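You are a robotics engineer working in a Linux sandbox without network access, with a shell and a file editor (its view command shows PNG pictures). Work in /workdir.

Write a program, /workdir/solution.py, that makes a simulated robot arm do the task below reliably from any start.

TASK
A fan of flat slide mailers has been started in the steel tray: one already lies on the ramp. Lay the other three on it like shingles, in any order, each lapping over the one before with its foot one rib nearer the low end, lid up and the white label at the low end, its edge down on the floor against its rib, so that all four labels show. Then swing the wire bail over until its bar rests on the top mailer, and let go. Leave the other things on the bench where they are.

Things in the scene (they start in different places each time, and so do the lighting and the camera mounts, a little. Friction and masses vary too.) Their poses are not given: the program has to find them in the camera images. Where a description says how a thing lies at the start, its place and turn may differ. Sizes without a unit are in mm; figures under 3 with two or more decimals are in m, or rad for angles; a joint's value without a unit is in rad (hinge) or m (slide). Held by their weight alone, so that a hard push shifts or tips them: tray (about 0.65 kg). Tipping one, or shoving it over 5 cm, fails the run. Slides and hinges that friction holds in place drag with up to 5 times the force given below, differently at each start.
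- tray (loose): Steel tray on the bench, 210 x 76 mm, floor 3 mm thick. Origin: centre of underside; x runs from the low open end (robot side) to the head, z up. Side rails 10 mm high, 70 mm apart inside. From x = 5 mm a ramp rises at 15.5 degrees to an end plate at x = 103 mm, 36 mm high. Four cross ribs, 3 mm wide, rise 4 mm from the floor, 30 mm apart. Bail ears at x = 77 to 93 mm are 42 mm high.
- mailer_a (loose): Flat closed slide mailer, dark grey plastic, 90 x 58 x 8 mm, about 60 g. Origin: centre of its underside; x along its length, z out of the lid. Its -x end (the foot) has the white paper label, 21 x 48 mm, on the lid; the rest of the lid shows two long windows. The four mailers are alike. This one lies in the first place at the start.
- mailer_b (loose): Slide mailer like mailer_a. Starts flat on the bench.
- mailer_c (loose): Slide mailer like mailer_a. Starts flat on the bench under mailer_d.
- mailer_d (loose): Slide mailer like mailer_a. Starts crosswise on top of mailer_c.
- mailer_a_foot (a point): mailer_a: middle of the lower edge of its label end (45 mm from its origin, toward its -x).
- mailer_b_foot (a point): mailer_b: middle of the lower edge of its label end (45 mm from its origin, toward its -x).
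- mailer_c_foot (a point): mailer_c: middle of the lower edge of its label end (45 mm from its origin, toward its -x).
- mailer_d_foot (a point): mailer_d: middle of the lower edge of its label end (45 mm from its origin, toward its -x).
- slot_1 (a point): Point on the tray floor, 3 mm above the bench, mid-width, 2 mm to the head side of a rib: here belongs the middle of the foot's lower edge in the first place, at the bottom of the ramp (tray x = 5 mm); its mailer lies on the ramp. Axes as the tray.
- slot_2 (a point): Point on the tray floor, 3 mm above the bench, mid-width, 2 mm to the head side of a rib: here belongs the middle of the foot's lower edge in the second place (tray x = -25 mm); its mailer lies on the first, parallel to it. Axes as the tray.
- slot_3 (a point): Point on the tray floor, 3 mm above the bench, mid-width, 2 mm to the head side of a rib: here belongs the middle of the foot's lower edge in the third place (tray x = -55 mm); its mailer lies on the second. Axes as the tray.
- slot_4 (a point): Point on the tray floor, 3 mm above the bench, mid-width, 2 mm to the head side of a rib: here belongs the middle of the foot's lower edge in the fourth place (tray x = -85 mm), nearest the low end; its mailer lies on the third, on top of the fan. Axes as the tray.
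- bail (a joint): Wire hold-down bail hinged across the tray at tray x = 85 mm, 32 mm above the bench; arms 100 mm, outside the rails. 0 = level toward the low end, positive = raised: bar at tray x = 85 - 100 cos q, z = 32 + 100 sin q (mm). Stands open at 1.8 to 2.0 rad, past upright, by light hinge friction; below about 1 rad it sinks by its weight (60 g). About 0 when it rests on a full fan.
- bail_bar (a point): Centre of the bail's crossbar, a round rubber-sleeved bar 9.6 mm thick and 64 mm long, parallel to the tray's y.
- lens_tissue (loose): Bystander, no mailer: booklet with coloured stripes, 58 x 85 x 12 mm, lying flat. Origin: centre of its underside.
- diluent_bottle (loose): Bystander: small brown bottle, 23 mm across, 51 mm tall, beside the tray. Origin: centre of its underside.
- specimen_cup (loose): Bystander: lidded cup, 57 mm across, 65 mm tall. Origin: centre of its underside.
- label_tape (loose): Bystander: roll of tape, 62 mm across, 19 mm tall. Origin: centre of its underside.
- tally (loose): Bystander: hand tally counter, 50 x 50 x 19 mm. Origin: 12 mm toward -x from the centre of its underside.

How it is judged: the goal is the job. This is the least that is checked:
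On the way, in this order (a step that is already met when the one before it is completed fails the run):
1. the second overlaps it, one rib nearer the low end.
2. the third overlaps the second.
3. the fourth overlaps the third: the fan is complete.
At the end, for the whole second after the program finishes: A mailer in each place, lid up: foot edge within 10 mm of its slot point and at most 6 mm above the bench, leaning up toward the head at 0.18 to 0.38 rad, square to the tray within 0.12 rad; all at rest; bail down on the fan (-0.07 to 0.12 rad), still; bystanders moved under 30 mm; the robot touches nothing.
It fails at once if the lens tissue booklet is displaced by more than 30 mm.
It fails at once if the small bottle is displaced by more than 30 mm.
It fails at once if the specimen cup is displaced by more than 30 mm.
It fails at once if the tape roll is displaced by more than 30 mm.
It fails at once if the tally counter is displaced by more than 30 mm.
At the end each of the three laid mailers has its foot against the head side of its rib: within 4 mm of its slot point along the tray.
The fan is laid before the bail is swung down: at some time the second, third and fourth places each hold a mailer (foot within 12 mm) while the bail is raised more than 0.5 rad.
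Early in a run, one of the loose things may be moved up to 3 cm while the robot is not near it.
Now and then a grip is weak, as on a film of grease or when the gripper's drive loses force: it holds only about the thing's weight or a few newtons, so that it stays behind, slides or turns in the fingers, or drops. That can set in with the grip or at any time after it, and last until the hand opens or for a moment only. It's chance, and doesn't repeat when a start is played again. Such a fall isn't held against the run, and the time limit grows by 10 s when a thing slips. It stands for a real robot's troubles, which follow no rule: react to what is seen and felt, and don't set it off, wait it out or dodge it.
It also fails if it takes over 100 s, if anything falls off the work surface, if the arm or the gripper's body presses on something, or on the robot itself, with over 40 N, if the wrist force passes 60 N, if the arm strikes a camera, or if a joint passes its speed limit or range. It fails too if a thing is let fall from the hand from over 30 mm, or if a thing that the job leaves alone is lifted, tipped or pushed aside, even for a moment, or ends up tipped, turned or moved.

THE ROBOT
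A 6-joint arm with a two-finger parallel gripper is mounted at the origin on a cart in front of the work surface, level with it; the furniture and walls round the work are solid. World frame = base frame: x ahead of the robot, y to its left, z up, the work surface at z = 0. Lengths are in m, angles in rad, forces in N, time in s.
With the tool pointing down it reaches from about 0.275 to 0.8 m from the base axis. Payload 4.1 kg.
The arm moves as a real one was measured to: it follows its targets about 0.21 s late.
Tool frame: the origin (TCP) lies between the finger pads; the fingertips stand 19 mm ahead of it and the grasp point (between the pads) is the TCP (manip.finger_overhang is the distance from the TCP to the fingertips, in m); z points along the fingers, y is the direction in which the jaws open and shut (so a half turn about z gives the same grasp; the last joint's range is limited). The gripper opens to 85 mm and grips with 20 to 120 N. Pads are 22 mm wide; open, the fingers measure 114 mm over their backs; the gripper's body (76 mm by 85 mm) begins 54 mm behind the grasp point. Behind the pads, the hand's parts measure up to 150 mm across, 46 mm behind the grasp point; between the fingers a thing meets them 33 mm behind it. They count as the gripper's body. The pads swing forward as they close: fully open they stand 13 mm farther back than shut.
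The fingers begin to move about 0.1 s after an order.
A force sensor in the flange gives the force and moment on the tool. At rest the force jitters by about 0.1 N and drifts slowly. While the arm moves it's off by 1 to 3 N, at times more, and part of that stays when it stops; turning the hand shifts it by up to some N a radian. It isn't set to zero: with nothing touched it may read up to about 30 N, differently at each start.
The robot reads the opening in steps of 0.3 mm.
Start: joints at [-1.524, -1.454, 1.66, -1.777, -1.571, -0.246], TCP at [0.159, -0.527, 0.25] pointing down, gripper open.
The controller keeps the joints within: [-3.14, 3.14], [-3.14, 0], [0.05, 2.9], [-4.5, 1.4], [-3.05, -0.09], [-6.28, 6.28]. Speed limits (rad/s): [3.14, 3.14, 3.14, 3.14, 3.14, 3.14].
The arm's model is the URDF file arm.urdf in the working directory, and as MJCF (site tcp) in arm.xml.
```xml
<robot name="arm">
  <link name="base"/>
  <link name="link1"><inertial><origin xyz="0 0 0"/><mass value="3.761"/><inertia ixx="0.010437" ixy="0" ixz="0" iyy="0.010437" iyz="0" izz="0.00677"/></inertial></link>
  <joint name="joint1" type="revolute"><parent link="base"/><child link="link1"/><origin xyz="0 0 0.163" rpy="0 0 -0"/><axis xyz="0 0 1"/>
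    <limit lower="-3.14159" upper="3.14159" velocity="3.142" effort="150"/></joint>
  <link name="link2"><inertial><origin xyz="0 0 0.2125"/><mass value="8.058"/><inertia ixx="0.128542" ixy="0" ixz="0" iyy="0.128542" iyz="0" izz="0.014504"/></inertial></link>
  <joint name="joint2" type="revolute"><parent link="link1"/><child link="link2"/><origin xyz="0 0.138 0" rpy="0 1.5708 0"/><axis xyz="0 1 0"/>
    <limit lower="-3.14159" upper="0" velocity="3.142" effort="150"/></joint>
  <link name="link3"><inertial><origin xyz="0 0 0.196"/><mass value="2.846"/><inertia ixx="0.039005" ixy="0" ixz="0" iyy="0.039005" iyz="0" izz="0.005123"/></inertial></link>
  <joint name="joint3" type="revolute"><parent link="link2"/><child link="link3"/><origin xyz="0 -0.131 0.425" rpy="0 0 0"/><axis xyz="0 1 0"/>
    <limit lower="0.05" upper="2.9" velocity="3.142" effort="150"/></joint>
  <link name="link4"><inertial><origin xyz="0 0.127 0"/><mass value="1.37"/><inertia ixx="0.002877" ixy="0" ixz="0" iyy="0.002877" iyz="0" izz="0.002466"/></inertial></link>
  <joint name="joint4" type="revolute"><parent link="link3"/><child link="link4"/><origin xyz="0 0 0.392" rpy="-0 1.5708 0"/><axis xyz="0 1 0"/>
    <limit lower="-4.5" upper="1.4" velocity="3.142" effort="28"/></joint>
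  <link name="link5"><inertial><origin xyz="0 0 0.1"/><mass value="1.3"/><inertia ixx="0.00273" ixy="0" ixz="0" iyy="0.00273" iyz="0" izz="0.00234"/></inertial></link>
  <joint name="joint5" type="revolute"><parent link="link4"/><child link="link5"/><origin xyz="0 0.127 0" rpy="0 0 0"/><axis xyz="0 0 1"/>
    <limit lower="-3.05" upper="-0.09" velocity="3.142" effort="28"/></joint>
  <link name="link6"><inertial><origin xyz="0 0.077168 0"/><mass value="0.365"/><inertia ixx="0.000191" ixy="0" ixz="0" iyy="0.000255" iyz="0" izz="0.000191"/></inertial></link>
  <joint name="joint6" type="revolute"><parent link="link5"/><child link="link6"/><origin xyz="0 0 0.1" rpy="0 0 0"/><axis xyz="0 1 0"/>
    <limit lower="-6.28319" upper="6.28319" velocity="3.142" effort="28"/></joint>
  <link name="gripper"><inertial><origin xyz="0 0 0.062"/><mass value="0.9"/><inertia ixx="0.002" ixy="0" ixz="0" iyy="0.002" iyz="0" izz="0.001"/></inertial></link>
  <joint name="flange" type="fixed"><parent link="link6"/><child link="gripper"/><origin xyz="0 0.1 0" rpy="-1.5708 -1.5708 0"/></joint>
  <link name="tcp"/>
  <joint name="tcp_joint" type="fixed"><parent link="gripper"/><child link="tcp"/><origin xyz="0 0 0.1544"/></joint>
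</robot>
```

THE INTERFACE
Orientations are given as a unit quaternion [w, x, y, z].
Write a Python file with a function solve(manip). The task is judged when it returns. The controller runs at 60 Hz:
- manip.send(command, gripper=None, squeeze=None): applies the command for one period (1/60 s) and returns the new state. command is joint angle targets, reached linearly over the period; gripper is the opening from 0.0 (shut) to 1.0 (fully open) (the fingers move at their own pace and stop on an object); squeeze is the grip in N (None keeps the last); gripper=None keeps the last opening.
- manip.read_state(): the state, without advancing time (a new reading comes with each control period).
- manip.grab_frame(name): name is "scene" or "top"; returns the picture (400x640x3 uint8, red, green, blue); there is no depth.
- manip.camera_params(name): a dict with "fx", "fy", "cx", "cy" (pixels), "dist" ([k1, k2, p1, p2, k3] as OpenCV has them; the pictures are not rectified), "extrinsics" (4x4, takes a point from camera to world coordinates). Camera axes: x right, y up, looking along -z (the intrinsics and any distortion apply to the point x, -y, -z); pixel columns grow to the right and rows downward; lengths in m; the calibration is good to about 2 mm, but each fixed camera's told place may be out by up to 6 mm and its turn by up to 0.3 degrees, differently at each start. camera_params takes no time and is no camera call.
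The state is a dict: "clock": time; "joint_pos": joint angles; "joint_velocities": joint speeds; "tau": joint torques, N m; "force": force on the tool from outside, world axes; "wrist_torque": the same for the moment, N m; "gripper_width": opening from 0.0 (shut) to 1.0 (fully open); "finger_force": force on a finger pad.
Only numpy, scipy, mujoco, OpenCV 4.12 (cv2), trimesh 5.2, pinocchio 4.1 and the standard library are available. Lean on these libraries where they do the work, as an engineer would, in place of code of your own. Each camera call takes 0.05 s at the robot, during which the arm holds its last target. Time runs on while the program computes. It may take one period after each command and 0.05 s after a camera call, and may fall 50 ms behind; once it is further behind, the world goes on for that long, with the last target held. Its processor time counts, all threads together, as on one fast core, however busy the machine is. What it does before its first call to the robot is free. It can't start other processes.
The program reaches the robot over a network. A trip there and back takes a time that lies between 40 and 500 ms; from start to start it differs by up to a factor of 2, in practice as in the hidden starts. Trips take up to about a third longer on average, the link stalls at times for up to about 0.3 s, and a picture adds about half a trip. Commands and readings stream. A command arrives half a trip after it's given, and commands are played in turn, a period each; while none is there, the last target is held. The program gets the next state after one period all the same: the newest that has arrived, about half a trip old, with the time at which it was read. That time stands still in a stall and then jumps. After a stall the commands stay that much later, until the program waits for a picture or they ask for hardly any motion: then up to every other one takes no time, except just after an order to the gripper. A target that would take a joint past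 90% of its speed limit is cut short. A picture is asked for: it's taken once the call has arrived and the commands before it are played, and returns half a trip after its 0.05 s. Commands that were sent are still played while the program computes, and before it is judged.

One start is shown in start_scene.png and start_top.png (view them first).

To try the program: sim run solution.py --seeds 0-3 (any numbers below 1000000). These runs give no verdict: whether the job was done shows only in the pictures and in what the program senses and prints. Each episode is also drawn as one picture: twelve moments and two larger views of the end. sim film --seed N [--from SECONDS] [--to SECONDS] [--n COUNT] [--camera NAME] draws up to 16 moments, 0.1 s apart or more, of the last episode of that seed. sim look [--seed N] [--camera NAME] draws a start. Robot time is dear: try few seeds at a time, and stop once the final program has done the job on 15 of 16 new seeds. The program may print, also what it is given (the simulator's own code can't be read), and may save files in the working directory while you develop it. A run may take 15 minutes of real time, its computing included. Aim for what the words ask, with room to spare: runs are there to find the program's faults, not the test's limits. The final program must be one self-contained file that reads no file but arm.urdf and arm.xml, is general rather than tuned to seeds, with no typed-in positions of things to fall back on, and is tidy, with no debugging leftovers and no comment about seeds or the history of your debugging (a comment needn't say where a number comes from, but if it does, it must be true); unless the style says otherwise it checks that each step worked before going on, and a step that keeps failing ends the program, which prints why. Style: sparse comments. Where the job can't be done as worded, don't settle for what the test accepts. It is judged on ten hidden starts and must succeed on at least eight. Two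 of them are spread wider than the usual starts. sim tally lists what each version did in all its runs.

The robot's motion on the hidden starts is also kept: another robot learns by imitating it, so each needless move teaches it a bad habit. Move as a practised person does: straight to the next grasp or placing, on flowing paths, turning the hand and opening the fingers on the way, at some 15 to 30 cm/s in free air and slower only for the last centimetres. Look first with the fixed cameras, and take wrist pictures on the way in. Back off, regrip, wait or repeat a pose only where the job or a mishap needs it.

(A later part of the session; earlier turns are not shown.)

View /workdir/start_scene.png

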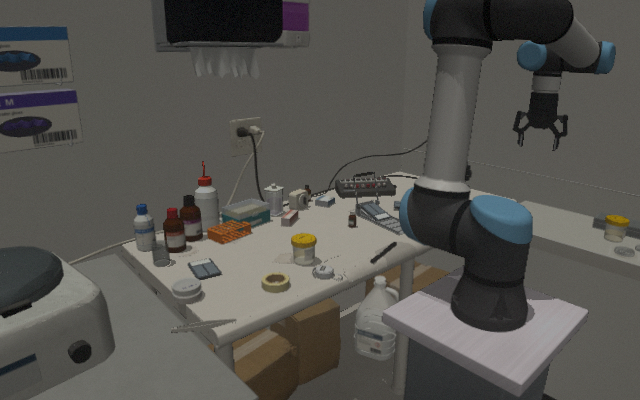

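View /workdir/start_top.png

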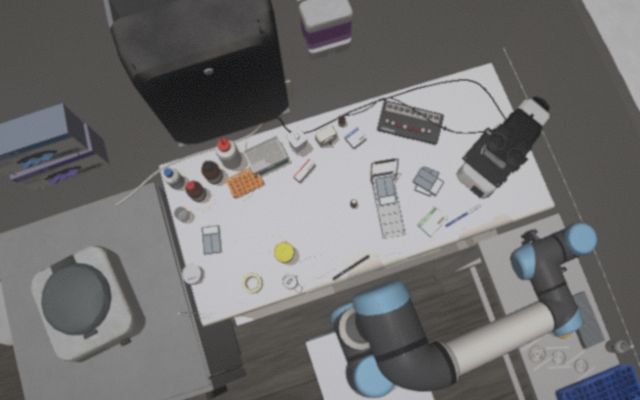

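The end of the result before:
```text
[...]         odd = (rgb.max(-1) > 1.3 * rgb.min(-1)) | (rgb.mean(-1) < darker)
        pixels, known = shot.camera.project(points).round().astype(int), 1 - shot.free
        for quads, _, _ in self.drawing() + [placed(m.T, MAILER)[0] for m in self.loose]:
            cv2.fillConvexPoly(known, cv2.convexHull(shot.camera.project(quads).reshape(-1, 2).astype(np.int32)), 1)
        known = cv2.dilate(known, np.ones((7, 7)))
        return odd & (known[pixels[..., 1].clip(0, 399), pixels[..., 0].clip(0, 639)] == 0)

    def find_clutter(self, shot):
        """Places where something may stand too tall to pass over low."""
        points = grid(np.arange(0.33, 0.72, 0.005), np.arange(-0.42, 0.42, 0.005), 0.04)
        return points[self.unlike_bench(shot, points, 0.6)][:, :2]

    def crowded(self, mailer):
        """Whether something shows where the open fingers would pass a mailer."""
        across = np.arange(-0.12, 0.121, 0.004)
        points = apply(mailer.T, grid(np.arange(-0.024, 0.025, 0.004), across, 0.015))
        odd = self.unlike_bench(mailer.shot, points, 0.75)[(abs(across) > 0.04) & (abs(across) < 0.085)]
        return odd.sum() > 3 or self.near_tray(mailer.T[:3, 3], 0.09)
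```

```bash
cd /workdir && sim film --seed 10 --from 6 --to 10 --n 12 --camera scene; sim film --seed 11 --from 11 --to 18.6 --n 16 --camera scene;  sim film --seed 12 --from 16.6 --to 18.2 --n 12 --camera scene; sim tally
```

```text
picture: /workdir/pics/part_3_10.png
picture: /workdir/pics/part_4_11.png
picture: /workdir/pics/part_5_12.png
version 1, probe.py: 14 runs, on seeds 0-1,8-19; peak wrist force 0 N, highest fall 0 mm, largest shift of a thing to be left alone 0 mm
version 2, probe2.py: 2 runs, on seeds 2-3; peak wrist force 2 N, highest fall 0 mm, largest shift of a thing to be left alone 0 mm
version 3, probe2.py: 4 runs, on seeds 4-7; peak wrist force 2 N, highest fall 0 mm, largest shift of a thing to be left alone 0 mm
version 4, probe3.py: 1 runs, on seeds 3; peak wrist force 43 N, highest fall 0 mm, largest shift of a thing to be left alone 0 mm
version 5, dev.py: 1 runs, on seeds 0; peak wrist force 47 N, highest fall 12 mm, largest shift of a thing to be left alone 0 mm
version 6, dev.py: 3 runs, on seeds 0-2; peak wrist force 17 N, highest fall 0 mm, largest shift of a thing to be left alone 0 mm
version 7, dev.py: 4 runs, on seeds 3-6; peak wrist force 60 N, highest fall 0 mm, largest shift of a thing to be left alone 0 mm
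version 8, probe4.py: 8 runs, on seeds 3-10; peak wrist force 0 N, highest fall 0 mm, largest shift of a thing to be left alone 0 mm
version 9, probe5.py: 3 runs, on seeds 3-4,6; peak wrist force 1 N, highest fall 0 mm, largest shift of a thing to be left alone 0 mm
version 10, dev.py: 4 runs, on seeds 3-4,6-7; peak wrist force 9 N, highest fall 1 mm, largest shift of a thing to be left alone 0 mm
version 11, dev.py: 4 runs, on seeds 6-9; peak wrist force 10 N, highest fall 0 mm, largest shift of a thing to be left alone 0 mm
version 12, dev2.py: 3 runs, on seeds 10-12; peak wrist force 63 N, highest fall 66 mm, largest shift of a thing to be left alone 5 mm
The program as it stands hasn't run.
```

View /workdir/pics/part_3_10.png

View /workdir/pics/part_4_11.png

View /workdir/pics/part_5_12.png

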